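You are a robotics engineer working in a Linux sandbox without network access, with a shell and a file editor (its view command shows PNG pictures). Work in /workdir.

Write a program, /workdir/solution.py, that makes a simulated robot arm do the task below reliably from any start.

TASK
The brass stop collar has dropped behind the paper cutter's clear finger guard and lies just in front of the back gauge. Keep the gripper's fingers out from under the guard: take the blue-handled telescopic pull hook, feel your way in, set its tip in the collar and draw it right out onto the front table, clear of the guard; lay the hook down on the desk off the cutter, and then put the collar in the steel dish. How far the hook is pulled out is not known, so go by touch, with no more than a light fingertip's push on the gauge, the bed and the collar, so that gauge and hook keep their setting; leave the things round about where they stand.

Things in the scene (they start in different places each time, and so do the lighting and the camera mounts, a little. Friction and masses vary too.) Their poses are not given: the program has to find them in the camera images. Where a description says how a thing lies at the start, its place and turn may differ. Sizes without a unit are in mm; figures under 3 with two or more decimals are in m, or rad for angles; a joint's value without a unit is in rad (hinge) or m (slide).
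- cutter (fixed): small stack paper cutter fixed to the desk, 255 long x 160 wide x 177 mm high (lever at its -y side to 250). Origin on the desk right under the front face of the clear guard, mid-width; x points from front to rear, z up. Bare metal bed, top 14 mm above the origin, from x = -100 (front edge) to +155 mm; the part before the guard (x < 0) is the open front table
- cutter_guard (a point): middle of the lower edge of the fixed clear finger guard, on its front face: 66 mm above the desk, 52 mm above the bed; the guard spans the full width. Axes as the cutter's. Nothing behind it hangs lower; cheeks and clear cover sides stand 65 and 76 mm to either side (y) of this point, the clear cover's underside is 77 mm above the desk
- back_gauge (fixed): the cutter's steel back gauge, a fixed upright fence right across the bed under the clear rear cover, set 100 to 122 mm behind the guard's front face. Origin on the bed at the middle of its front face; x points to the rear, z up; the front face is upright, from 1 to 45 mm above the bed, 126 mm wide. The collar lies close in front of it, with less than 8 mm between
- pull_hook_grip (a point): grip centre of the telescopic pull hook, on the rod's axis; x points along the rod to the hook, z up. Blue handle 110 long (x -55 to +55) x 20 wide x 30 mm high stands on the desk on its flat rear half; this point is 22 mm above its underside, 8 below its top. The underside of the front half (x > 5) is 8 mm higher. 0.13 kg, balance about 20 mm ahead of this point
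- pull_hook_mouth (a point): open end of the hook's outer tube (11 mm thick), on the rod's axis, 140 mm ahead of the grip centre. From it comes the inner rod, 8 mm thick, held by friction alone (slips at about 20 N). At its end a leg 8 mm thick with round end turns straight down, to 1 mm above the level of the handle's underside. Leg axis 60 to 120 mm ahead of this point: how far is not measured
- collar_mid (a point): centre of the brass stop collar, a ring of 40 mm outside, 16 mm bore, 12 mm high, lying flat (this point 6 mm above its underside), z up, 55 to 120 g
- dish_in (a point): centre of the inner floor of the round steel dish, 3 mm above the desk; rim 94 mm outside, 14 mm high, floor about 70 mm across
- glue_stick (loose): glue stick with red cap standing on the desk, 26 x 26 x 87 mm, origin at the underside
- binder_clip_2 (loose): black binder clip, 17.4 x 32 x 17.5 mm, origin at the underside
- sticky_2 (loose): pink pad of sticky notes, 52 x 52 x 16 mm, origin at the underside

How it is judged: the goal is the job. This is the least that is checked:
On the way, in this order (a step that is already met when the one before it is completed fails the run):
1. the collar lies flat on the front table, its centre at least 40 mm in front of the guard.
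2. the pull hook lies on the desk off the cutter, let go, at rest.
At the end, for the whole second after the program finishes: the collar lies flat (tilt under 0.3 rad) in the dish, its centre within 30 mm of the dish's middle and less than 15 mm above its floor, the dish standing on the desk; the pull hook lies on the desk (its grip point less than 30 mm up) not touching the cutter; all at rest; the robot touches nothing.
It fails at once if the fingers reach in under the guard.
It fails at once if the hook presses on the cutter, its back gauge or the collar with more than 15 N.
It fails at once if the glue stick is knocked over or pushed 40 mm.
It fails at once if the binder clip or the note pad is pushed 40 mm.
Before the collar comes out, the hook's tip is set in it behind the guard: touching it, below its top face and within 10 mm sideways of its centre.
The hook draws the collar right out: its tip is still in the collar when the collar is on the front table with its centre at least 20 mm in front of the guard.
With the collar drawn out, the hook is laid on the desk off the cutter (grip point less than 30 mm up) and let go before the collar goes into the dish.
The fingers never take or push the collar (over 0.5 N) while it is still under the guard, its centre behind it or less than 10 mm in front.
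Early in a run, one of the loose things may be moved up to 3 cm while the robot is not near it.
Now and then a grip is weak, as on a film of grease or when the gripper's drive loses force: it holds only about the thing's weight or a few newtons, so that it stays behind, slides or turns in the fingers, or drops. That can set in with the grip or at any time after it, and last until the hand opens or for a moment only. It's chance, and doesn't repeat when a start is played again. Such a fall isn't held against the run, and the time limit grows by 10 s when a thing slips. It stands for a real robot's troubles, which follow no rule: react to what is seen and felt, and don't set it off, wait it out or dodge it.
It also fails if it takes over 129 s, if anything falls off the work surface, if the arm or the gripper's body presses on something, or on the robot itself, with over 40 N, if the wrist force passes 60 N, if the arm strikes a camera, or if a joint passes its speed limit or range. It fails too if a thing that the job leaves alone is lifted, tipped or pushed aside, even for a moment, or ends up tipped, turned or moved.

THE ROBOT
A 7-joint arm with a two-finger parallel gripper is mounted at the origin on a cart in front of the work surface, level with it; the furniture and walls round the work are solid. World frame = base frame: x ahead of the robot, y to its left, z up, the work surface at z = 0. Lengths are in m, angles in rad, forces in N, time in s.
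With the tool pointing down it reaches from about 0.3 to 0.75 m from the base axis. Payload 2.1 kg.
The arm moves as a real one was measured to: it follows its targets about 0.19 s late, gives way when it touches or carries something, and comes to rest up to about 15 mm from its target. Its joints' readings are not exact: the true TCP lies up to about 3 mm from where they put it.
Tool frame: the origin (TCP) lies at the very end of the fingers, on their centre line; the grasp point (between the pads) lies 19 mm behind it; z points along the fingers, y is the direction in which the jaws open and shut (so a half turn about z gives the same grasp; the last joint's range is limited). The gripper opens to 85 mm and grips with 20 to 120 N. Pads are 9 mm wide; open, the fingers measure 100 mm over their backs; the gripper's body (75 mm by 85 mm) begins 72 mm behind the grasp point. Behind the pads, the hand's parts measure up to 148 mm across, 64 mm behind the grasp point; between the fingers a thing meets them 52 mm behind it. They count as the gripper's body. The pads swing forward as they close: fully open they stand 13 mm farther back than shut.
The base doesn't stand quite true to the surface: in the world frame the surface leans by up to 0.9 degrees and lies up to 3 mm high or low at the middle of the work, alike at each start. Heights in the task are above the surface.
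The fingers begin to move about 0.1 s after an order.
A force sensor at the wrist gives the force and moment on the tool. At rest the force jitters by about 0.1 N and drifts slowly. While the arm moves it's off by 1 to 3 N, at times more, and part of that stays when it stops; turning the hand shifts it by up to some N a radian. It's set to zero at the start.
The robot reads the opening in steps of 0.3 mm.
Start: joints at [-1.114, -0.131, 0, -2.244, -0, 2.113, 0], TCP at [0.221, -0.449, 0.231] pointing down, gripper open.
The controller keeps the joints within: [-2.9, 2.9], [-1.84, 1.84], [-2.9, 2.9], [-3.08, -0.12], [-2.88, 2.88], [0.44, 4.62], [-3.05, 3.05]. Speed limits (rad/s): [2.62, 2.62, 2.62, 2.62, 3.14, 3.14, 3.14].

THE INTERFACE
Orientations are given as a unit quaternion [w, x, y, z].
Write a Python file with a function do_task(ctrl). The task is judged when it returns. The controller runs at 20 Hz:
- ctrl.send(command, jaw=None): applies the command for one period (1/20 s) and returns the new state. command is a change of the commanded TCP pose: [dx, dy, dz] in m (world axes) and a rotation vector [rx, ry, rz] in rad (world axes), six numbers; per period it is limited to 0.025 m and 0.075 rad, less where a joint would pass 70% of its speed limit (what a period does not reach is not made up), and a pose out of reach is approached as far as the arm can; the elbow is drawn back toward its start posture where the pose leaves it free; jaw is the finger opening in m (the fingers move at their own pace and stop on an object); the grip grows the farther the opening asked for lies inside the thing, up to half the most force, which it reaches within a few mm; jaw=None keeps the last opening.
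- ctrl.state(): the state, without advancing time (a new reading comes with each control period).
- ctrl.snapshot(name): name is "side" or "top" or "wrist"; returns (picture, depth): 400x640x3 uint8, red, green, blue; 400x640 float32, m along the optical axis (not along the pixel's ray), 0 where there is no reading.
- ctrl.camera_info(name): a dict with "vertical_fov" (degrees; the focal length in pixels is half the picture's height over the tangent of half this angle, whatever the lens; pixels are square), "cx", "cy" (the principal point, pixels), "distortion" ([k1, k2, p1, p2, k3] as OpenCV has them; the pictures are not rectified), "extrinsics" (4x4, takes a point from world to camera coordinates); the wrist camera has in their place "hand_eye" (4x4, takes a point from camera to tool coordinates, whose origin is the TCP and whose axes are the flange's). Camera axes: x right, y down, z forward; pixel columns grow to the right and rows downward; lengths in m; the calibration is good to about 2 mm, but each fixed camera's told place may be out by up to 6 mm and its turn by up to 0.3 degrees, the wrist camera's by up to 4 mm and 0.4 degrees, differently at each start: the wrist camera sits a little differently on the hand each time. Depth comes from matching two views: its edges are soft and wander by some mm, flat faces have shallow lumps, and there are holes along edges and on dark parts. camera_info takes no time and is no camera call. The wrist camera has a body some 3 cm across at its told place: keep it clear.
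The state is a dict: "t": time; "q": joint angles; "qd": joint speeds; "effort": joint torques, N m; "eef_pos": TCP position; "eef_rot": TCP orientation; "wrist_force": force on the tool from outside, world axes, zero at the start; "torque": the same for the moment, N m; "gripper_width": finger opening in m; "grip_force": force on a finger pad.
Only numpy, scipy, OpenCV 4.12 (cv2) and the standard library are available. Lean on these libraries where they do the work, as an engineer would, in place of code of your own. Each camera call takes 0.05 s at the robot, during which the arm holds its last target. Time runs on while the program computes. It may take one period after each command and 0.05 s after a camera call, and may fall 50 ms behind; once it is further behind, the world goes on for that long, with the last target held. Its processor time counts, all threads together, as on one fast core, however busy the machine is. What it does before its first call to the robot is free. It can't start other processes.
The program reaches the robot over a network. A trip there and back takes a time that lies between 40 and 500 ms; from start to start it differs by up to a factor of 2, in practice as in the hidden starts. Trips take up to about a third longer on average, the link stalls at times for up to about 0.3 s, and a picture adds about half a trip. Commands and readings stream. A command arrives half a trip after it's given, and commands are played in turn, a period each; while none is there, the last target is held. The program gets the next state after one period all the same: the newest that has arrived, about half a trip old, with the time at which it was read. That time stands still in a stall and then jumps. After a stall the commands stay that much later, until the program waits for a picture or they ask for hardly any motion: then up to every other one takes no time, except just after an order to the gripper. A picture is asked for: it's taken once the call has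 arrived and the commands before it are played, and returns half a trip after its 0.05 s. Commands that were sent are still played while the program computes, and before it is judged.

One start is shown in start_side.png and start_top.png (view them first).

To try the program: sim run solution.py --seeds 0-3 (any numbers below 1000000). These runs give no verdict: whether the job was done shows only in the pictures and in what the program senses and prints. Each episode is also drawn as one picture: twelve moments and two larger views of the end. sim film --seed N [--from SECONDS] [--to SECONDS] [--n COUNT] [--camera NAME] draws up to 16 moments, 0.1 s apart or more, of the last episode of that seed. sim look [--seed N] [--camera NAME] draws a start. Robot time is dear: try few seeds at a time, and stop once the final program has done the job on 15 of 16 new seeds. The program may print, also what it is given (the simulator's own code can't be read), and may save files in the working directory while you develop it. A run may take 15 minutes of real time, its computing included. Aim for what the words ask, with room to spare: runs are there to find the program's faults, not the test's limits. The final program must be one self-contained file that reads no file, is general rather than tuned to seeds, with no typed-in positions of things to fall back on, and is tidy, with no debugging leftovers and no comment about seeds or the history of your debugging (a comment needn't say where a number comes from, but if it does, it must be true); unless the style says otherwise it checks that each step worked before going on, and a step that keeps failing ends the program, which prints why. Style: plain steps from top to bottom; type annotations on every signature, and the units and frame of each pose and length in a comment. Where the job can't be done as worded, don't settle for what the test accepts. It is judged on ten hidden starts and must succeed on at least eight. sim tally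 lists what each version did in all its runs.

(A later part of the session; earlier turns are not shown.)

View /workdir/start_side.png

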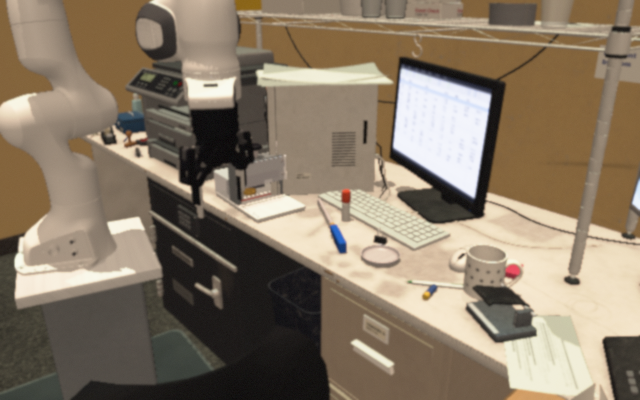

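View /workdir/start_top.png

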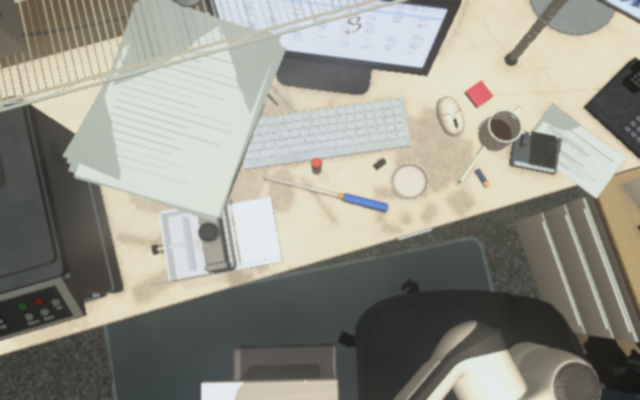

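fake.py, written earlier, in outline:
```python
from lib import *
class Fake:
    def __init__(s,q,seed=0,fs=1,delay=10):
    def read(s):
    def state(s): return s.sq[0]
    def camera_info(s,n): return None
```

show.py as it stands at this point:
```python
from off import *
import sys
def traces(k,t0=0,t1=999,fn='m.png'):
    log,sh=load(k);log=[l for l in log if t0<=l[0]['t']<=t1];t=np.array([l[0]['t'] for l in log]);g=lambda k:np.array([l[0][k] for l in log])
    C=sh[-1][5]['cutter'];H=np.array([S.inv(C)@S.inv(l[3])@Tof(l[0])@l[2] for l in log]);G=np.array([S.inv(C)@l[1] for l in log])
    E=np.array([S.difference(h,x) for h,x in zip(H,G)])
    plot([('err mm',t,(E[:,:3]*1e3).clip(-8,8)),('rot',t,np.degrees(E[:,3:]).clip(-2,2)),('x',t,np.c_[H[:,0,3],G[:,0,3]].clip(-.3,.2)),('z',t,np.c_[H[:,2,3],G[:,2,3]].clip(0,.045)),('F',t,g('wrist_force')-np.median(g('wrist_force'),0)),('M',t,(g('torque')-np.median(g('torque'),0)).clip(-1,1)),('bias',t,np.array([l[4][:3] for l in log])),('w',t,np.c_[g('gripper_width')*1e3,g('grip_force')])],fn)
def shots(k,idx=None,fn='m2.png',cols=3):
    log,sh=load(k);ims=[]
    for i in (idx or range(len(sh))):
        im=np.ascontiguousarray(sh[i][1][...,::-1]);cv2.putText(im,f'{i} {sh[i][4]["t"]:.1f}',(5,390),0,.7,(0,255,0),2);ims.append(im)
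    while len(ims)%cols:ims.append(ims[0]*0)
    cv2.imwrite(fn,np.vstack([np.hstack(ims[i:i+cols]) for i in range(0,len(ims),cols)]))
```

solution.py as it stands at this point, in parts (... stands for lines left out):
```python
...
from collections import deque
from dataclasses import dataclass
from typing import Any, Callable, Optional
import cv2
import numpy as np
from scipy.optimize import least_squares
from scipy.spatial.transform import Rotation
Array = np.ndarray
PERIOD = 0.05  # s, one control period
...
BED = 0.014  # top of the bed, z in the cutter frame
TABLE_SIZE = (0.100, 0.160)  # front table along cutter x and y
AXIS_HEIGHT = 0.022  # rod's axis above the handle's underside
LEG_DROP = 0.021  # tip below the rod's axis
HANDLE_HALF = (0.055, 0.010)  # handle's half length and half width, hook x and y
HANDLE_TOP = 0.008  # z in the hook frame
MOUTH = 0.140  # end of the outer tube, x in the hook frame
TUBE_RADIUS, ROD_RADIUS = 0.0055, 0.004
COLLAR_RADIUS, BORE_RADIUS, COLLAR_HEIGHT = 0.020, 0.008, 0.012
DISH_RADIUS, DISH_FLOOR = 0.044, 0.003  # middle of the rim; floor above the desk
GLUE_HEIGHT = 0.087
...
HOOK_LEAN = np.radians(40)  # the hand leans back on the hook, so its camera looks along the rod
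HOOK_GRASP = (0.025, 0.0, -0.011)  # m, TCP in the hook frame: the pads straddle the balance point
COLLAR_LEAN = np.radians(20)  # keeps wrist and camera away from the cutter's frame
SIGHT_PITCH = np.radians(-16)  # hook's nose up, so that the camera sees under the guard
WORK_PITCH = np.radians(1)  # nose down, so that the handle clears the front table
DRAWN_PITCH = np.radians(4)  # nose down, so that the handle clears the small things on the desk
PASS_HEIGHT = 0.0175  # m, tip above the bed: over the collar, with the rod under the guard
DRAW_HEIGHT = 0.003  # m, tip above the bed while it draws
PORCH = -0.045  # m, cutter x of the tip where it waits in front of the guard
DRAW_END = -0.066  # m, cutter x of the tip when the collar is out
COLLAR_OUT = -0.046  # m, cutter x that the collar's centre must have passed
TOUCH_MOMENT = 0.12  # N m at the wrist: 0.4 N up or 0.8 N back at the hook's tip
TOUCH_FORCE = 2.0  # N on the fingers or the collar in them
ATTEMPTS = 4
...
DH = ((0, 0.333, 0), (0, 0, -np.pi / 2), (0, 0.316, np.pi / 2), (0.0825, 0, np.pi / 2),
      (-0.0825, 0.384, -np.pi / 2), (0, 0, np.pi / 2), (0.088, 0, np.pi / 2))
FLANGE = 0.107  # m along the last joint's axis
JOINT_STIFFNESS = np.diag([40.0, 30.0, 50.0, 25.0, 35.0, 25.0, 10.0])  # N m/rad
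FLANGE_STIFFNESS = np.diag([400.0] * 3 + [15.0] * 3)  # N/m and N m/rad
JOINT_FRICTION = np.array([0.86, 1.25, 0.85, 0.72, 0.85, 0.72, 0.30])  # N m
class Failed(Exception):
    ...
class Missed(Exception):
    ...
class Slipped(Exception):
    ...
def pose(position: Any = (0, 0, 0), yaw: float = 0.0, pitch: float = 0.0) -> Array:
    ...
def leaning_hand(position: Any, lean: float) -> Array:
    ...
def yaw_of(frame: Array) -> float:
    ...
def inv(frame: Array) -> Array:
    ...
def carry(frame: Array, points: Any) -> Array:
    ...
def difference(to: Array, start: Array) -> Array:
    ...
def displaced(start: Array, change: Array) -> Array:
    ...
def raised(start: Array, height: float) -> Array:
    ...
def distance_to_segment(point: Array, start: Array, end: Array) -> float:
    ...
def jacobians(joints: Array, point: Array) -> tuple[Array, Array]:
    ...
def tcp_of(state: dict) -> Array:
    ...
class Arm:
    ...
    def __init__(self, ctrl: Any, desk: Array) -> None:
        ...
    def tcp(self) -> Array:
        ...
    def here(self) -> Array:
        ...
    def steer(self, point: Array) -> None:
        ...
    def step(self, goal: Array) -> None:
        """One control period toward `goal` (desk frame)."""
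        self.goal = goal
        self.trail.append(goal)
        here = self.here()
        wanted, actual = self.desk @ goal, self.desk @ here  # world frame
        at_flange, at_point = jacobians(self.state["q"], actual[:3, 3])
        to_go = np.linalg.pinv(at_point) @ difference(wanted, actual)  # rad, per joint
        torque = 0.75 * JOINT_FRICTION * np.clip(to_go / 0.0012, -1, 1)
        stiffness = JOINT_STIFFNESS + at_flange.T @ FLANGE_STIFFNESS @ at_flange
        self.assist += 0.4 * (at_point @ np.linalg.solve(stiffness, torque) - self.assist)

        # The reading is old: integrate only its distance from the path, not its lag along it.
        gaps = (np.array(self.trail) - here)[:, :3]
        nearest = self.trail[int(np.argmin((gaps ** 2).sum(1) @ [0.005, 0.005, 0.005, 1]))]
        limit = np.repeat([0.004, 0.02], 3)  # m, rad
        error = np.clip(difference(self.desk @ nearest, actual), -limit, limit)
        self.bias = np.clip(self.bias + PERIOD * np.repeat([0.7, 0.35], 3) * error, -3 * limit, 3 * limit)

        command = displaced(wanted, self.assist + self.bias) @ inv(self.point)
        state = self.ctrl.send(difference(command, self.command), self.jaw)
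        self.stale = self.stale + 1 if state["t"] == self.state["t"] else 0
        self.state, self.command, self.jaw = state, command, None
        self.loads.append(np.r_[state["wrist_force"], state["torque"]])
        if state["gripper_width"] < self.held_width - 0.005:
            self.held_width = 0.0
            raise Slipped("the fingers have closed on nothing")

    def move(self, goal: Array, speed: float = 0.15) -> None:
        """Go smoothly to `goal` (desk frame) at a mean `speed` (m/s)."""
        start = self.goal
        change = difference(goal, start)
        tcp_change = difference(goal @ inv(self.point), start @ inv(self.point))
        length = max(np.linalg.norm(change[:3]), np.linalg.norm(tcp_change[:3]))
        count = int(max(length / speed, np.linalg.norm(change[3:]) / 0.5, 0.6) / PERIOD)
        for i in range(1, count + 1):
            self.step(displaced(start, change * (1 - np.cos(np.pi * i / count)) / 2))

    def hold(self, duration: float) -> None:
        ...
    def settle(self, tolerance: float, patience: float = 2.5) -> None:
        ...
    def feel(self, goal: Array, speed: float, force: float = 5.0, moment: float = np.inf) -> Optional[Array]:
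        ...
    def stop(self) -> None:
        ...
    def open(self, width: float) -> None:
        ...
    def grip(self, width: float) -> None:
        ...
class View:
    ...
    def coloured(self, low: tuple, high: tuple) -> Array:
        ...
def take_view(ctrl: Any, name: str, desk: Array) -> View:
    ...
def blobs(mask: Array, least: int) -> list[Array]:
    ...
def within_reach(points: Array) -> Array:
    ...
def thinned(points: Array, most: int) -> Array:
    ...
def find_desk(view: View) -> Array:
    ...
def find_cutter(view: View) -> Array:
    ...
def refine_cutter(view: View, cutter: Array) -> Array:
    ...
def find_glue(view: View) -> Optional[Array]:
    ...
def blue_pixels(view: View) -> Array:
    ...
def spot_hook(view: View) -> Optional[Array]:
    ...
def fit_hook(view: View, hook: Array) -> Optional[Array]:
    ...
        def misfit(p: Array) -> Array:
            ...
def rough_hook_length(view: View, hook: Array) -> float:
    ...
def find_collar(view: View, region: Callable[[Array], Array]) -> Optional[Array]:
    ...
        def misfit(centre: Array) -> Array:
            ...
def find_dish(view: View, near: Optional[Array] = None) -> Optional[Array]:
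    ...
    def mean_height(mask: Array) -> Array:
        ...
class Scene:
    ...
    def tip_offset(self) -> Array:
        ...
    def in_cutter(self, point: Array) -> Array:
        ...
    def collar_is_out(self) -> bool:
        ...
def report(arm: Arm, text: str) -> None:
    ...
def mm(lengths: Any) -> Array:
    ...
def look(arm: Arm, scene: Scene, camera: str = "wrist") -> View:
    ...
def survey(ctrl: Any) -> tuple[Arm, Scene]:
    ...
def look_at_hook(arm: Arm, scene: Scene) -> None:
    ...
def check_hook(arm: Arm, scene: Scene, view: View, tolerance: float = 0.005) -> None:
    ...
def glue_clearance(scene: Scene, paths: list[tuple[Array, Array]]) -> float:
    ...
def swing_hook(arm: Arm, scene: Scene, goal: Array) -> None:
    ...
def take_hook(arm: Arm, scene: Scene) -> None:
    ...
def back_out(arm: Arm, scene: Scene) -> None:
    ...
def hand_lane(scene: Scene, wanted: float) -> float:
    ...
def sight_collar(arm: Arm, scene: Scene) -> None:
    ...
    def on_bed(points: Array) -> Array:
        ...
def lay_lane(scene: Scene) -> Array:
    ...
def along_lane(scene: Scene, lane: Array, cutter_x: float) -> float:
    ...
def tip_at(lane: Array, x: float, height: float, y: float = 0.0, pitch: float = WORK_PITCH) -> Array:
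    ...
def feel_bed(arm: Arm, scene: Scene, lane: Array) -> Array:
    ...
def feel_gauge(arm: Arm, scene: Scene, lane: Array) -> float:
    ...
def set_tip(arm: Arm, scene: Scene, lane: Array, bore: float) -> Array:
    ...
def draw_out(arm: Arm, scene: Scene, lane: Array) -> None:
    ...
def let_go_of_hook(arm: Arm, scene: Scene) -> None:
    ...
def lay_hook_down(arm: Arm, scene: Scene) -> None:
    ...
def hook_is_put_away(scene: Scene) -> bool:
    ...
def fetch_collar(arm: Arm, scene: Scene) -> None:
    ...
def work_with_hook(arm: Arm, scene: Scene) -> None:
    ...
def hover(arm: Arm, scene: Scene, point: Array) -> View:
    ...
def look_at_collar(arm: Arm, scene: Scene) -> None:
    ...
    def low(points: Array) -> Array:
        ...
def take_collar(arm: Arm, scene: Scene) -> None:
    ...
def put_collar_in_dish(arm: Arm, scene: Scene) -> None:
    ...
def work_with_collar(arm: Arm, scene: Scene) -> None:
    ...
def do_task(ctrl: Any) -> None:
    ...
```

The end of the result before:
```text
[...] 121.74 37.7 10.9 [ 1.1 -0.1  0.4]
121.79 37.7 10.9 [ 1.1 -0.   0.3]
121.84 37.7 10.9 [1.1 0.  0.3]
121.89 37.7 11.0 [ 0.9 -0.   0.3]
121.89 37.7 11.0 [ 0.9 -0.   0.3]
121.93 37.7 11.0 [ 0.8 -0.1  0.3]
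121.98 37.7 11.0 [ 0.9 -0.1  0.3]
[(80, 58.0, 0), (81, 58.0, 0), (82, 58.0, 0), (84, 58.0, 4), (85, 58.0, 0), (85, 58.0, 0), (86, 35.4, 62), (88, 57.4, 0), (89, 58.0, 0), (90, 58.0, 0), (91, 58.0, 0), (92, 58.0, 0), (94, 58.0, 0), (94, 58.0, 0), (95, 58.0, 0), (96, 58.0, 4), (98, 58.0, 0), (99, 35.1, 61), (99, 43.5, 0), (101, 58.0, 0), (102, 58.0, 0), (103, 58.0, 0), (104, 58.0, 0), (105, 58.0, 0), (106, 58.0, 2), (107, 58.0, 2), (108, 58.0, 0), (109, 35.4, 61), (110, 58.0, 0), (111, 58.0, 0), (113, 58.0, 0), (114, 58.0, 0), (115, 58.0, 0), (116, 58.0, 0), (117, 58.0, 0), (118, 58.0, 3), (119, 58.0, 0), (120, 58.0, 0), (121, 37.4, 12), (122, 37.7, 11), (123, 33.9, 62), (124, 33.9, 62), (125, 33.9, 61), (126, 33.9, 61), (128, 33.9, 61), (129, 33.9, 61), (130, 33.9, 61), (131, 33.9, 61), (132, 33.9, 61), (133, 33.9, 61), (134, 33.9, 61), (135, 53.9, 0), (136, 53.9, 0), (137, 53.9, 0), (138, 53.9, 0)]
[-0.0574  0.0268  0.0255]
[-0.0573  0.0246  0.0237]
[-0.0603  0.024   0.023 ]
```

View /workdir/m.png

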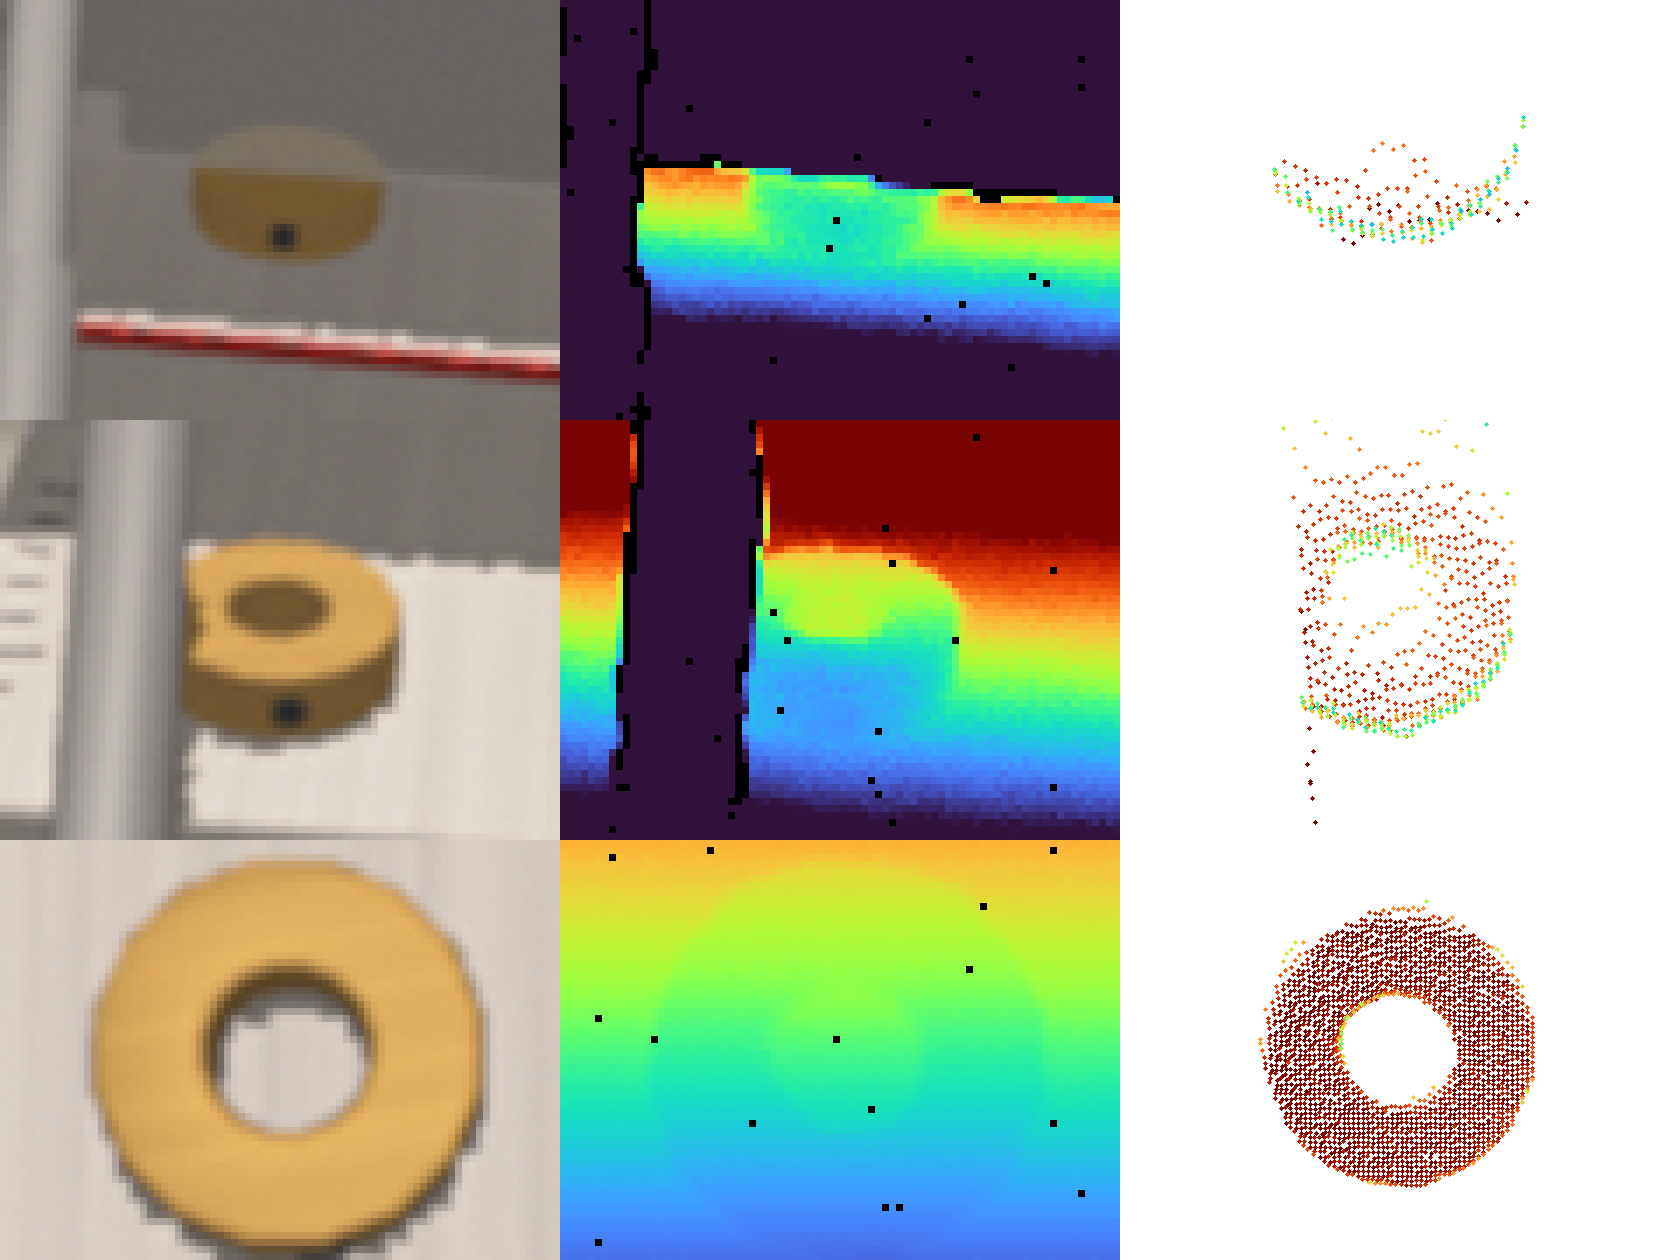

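```bash
cd /workdir; cat > tune2.py <<'E'
from fake import *
import sys
from multiprocessing import Pool
src=open('solution.py').read()
def run(a):
    (prof,acc,vint,gi,lead),seed,fs,delay=a
    s=src
    s=s.replace("np.linalg.norm(change[3:]) / 0.5, 0.6)",f"np.linalg.norm(change[3:]) / 0.5, 0.4, np.sqrt(length/{acc}))")
    if prof: s=s.replace("(1 - np.cos(np.pi * i / count)) / 2","np.polyval([6,-15,10,0,0,0],i/count)")
    s=s.replace("PERIOD * np.repeat([0.7, 0.35], 3) * error",f"PERIOD * np.repeat([{gi}, 0.35], 3) * error/(1+(np.linalg.norm((self.trail[0]-goal)[:3,3])/{vint})**4)")
    if lead: s=s.replace("@ difference(wanted, actual)  #",f"@ (difference(wanted, self.desk@self.trail[max(-len(self.trail),-{lead})])+difference(self.desk @ self.trail[int(np.argmin(((np.array(self.trail) - here)[:, :3] ** 2).sum(1) @ [0.005, 0.005, 0.005, 1]))],actual))  #")
    S=type(sys)('S');sys.modules['S']=S;exec(s,S.__dict__)
    c=Fake([-.62,.45,.2,-2,.48,2.06,.72],seed,fs,delay);arm=S.Arm(c,np.eye(4));out=[]
    def mv(g,v,w=1.0):
        arm.move(g,v);n=len(c.true);arm.hold(w);E=np.array([(T@arm.point)[:3,3]-g[:3,3] for T in c.true[n:]])*1e3
        out.append((np.linalg.norm(E[-1]),np.linalg.norm(E[min(len(E)-1,12):],axis=1).max()))
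    arm.steer(S.inv(S.leaning_hand(S.HOOK_GRASP,S.HOOK_LEAN)))
    h=S.pose((.52,-.31,.02),1+.08*seed);mv(h@S.pose((-.02,0,.085)),.18,.7);mv(S.raised(h,.025),.15,.7);mv(h,.03,1.2)
    arm.steer(arm.point@S.pose((.24,0,-.021)));C=S.pose((.495,.043,0),np.radians(96+4*seed));arm.move(S.raised(arm.goal,.04),.05)
    mv(C@S.pose((-.045,.03,.11),.08,S.SIGHT_PITCH),.12,.7);mv(C@S.pose((-.035,0,.024)),.1,1.2);mv(C@S.pose((-.035,0,.031)),.1,.8)
    arm.feel(C@S.pose((.11,0,.031)),.025);mv(C@S.pose((.09,0,.031)),.03,1.5)
    return np.r_[np.array(out)[:,0],c.t]
if __name__=='__main__':
  np.set_printoptions(precision=1,suppress=True,linewidth=150)
  with Pool(4) as p:
    for par in eval(sys.argv[1]):
        m=np.array(p.map(run,[(par,)+x for x in [(0,1,10),(1,.9,12),(2,1.1,10),(3,1,6),(4,.9,13),(1,1.1,8),(2,1,12),(3,1,12)]]));print(par,m.mean(0),m.max(0))
E
export OMP_NUM_THREADS=1; time python3 tune2.py "[(0,1,1,.7,0),(0,.07,1,.7,0),(1,.07,1,.7,0),(1,.07,.05,.7,0),(1,.07,.05,.7,4),(1,.07,1,.7,4),(1,.07,.05,1,4),(0,.07,.05,.7,4),(1,.07,.05,.7,8)]"
```

```text
(0, 1, 1, 0.7, 0) [  3.2   6.7   1.  273.6  79.5 125.6 151.2  20. ] [   4.1    8.     2.  1007.3  602.   978.2 1198.1   20.5]
(0, 0.07, 1, 0.7, 0) [  2.3   2.3   0.9 191.2 112.8 180.8  72.9  21.3] [   2.7    3.2    2.2  887.1  871.9 1417.2  567.7   21.6]
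(1, 0.07, 1, 0.7, 0) [  2.5   2.7   1.  311.1 147.5 259.  161.9  21.3] [   2.9    3.7    2.3  980.7  827.1 1038.2 1276.8   21.6]
(1, 0.07, 0.05, 0.7, 0) [  3.4   3.    0.9 117.3  78.7 103.7 128.4  21.3] [   3.7    3.5    1.1  748.4  607.   804.  1014.    21.6]
(1, 0.07, 0.05, 0.7, 4) [  3.    2.8   0.8 193.8 261.  247.1 136.4  21.3] [   3.3    3.3    1.2  878.2 1067.2 1042.  1068.9   21.6]
(1, 0.07, 1, 0.7, 4) [  3.    2.2   1.   97.1  97.8 130.2   2.6  21.3] [   3.5    3.5    1.8  575.7  707.6 1002.9    4.    21.6]
(1, 0.07, 0.05, 1, 4) [ 3.   2.5  0.8 26.6  3.5  2.9  2.  21.3] [  3.3   3.    1.8 136.3   7.6   5.3   2.8  21.6]
(0, 0.07, 0.05, 0.7, 4) [  3.    2.6   1.   45.3 192.5  59.3  56.9  21.3] [  3.3   3.5   1.2 256.5 768.2 366.6 440.9  21.6]
(1, 0.07, 0.05, 0.7, 8) [  3.1   2.8   0.9 190.9  31.9  19.3   2.   21.3] [  3.4   3.6   1.1 735.9 232.  130.4   3.1  21.6]

real	0m43.773s
user	2m6.143s
sys	0m0.457s
```

```bash
cd /workdir; python3 - <<'E'
from fake import *
import solution as S
np.set_printoptions(precision=2,suppress=True,linewidth=170)
for seed in range(3):
    c=Fake([-.62,.45,.2,-2,.48,2.06,.72],seed,1,10);arm=S.Arm(c,np.eye(4));L_=[]
    o=c.send
    def send(x,j=None):
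        r=o(x,j);L_.append(np.r_[c.q,c.qd-c.q,arm.assist,arm.bias]);return r
    c.send=send
    arm.steer(S.inv(S.leaning_hand(S.HOOK_GRASP,S.HOOK_LEAN)))
    h=S.pose((.52,-.31,.02),1+.08*seed);arm.move(h@S.pose((-.02,0,.085)));arm.hold(1);arm.move(h);arm.hold(1)
    arm.steer(arm.point@S.pose((.24,0,-.021)));C=S.pose((.495,.043,0),np.radians(96+4*seed));arm.move(S.raised(arm.goal,.04),.05)
    arm.move(C@S.pose((-.045,.03,.11),.08,S.SIGHT_PITCH),.12);arm.hold(1);arm.move(C@S.pose((-.035,0,.024)),.1);arm.hold(1)
    A=np.array(L_);t=np.arange(len(A))*.05;print(np.abs(A[:,7:14]).max(0))
    if np.abs(A[:,7:14]).max()>.3 or seed==2:
        plot([('q',t,A[:,:7]),('e',t,A[:,7:14].clip(-.3,.3)),('as',t,A[:,14:20]),('b',t,A[:,20:])],h=250);break
E
```

View /workdir/m.png

```text
[0.03 0.09 0.03 0.12 0.04 0.09 0.04]
[0.03 0.1  0.03 0.15 0.04 0.1  0.04]
[0.03 0.12 0.03 0.18 0.04 0.11 0.03]
```

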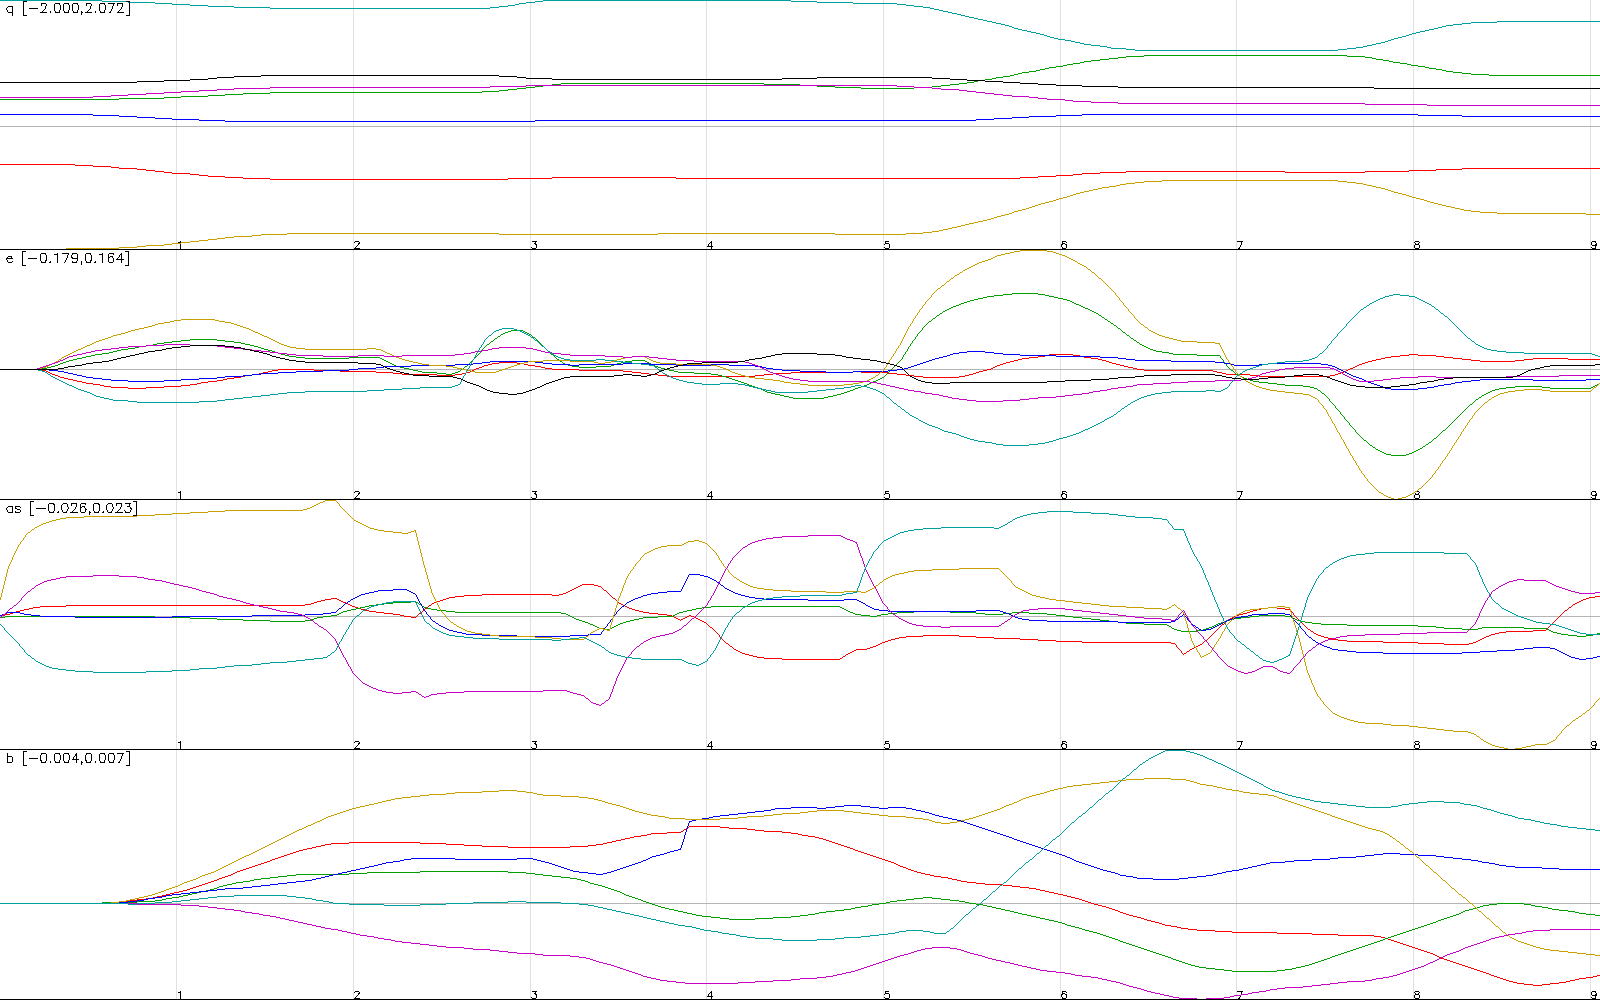

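```bash
cd /workdir; python3 - <<'E'
from show import *
log,sh=load(0)
for s in sh[1:]: print(round(s[4]['t']),s[4]['q'].round(2), np.linalg.norm((Tof(s[4])@[0,0,-.2984,1])[:3]-[0,0,.333]).round(3))
def ik(T):
    q=np.array([-.62,.45,.2,-2,.48,2.06,.72])
    for i in range(300):
        A,J=fk(q,.2984);e=S.difference(T,A);q=q+(J.T@np.linalg.solve(J@J.T+1e-4*np.eye(6),e)).clip(-.05,.05)+(np.eye(7)-np.linalg.pinv(J)@J)@(np.eye(7)[2]*(.15-q[2])*.1)
    return q.round(2),np.linalg.norm(e).round(4),np.linalg.norm((T@[0,0,-.2984,1])[:3]-[0,0,.333]).round(3)
G=S.leaning_hand(S.HOOK_GRASP,S.HOOK_LEAN)
for yaw in (98,105,112):
  C=S.pose((.5,.04,0),np.radians(yaw))
  for hd in (0,-8,-16):
    print(yaw,hd,'draw',*ik(C@S.pose((-.066,-.02,.017),np.radians(hd),S.DRAWN_PITCH)@S.pose((-.26,0,.021))@G))
  print(yaw,'sight',*ik(C@S.pose((-.285,.03,.068),np.radians(-18),S.SIGHT_PITCH)@G))
for y in (100,55,30): print('dish',*ik(S.pose((.66,-.42,.0),np.radians(y))@S.leaning_hand((-.04,0,0.01),S.COLLAR_LEAN)))
for y in (55,75): print('hook',*ik(S.pose((.55,-.33,.02),np.radians(y))@G))
E
```

```text
5 [-0.98  0.48  0.2  -1.87  0.67  2.07  0.95] 0.63
15 [-1.04  0.57  0.3  -1.9   0.66  2.2   0.93] 0.623
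20 [-0.89  0.98  0.31 -1.19  0.32  1.37  0.65] 0.741
29 [-0.82  0.69  0.21 -1.64  0.34  1.82  0.63] 0.679
44 [-0.65  0.46  0.19 -2.04  0.5   2.03  0.64] 0.588
57 [-0.79  0.7   0.16 -1.62  0.33  1.84  0.62] 0.684
61 [-0.86  0.95  0.24 -1.25  0.38  1.41  0.62] 0.734
63 [-0.86  0.95  0.25 -1.25  0.37  1.4   0.62] 0.734
74 [-1.07  0.48  0.29 -1.9   0.65  2.1   0.95] 0.622
78 [-0.53  0.21  0.26 -2.32  0.36  2.34  0.89] 0.518
90 [-0.33  0.22  0.08 -2.29  0.41  2.33  0.86] 0.525
102 [-0.34  0.22  0.08 -2.28  0.41  2.32  0.86] 0.527
113 [-0.34  0.22  0.08 -2.29  0.41  2.33  0.85] 0.527
128 [-0.77  1.24  0.09 -0.52  0.12  1.5   0.69] 0.804
98 0 draw [-0.73  0.83  0.15 -1.38  0.34  1.75  0.69] 0.0 0.727
98 -8 draw [-0.79  0.7   0.15 -1.62  0.41  1.88  0.7 ] 0.0 0.684
98 -16 draw [-0.84  0.58  0.15 -1.83  0.49  2.    0.71] 0.0 0.639
98 sight [-0.89  0.74  0.15 -1.66  0.68  1.71  0.65] 0.0 0.669
105 0 draw [-0.66  1.    0.15 -1.08  0.29  1.6   0.68] 0.0 0.766
105 -8 draw [-0.73  0.83  0.15 -1.39  0.35  1.76  0.7 ] 0.0 0.726
105 -16 draw [-0.79  0.69  0.15 -1.63  0.42  1.89  0.72] 0.0 0.682
105 sight [-0.83  0.87  0.15 -1.42  0.62  1.59  0.69] 0.0 0.714
112 0 draw [-0.6   1.31  0.26 -0.49  0.15  1.33  0.72] 0.0026 0.801
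112 -8 draw [-0.66  0.99  0.15 -1.1   0.3   1.61  0.7 ] 0.0 0.764
112 -16 draw [-0.72  0.82  0.15 -1.4   0.36  1.78  0.71] 0.0 0.723
112 sight [-0.76  1.04  0.15 -1.12  0.56  1.44  0.73] 0.0 0.756
dish [-0.66  1.29  0.21 -0.51  0.05  1.61  0.71] 0.1616 0.885
dish [-0.81  1.13  0.15 -0.9   0.23  1.98  1.34] 0.0 0.79
dish [-0.82  0.88  0.15 -1.4   0.31  2.36  1.68] 0.0 0.729
hook [-0.87  0.72  0.15 -1.74  0.75  2.19  0.9 ] 0.0 0.658
hook [-0.86  0.85  0.15 -1.48  0.53  1.92  0.8 ] 0.0 0.712
```

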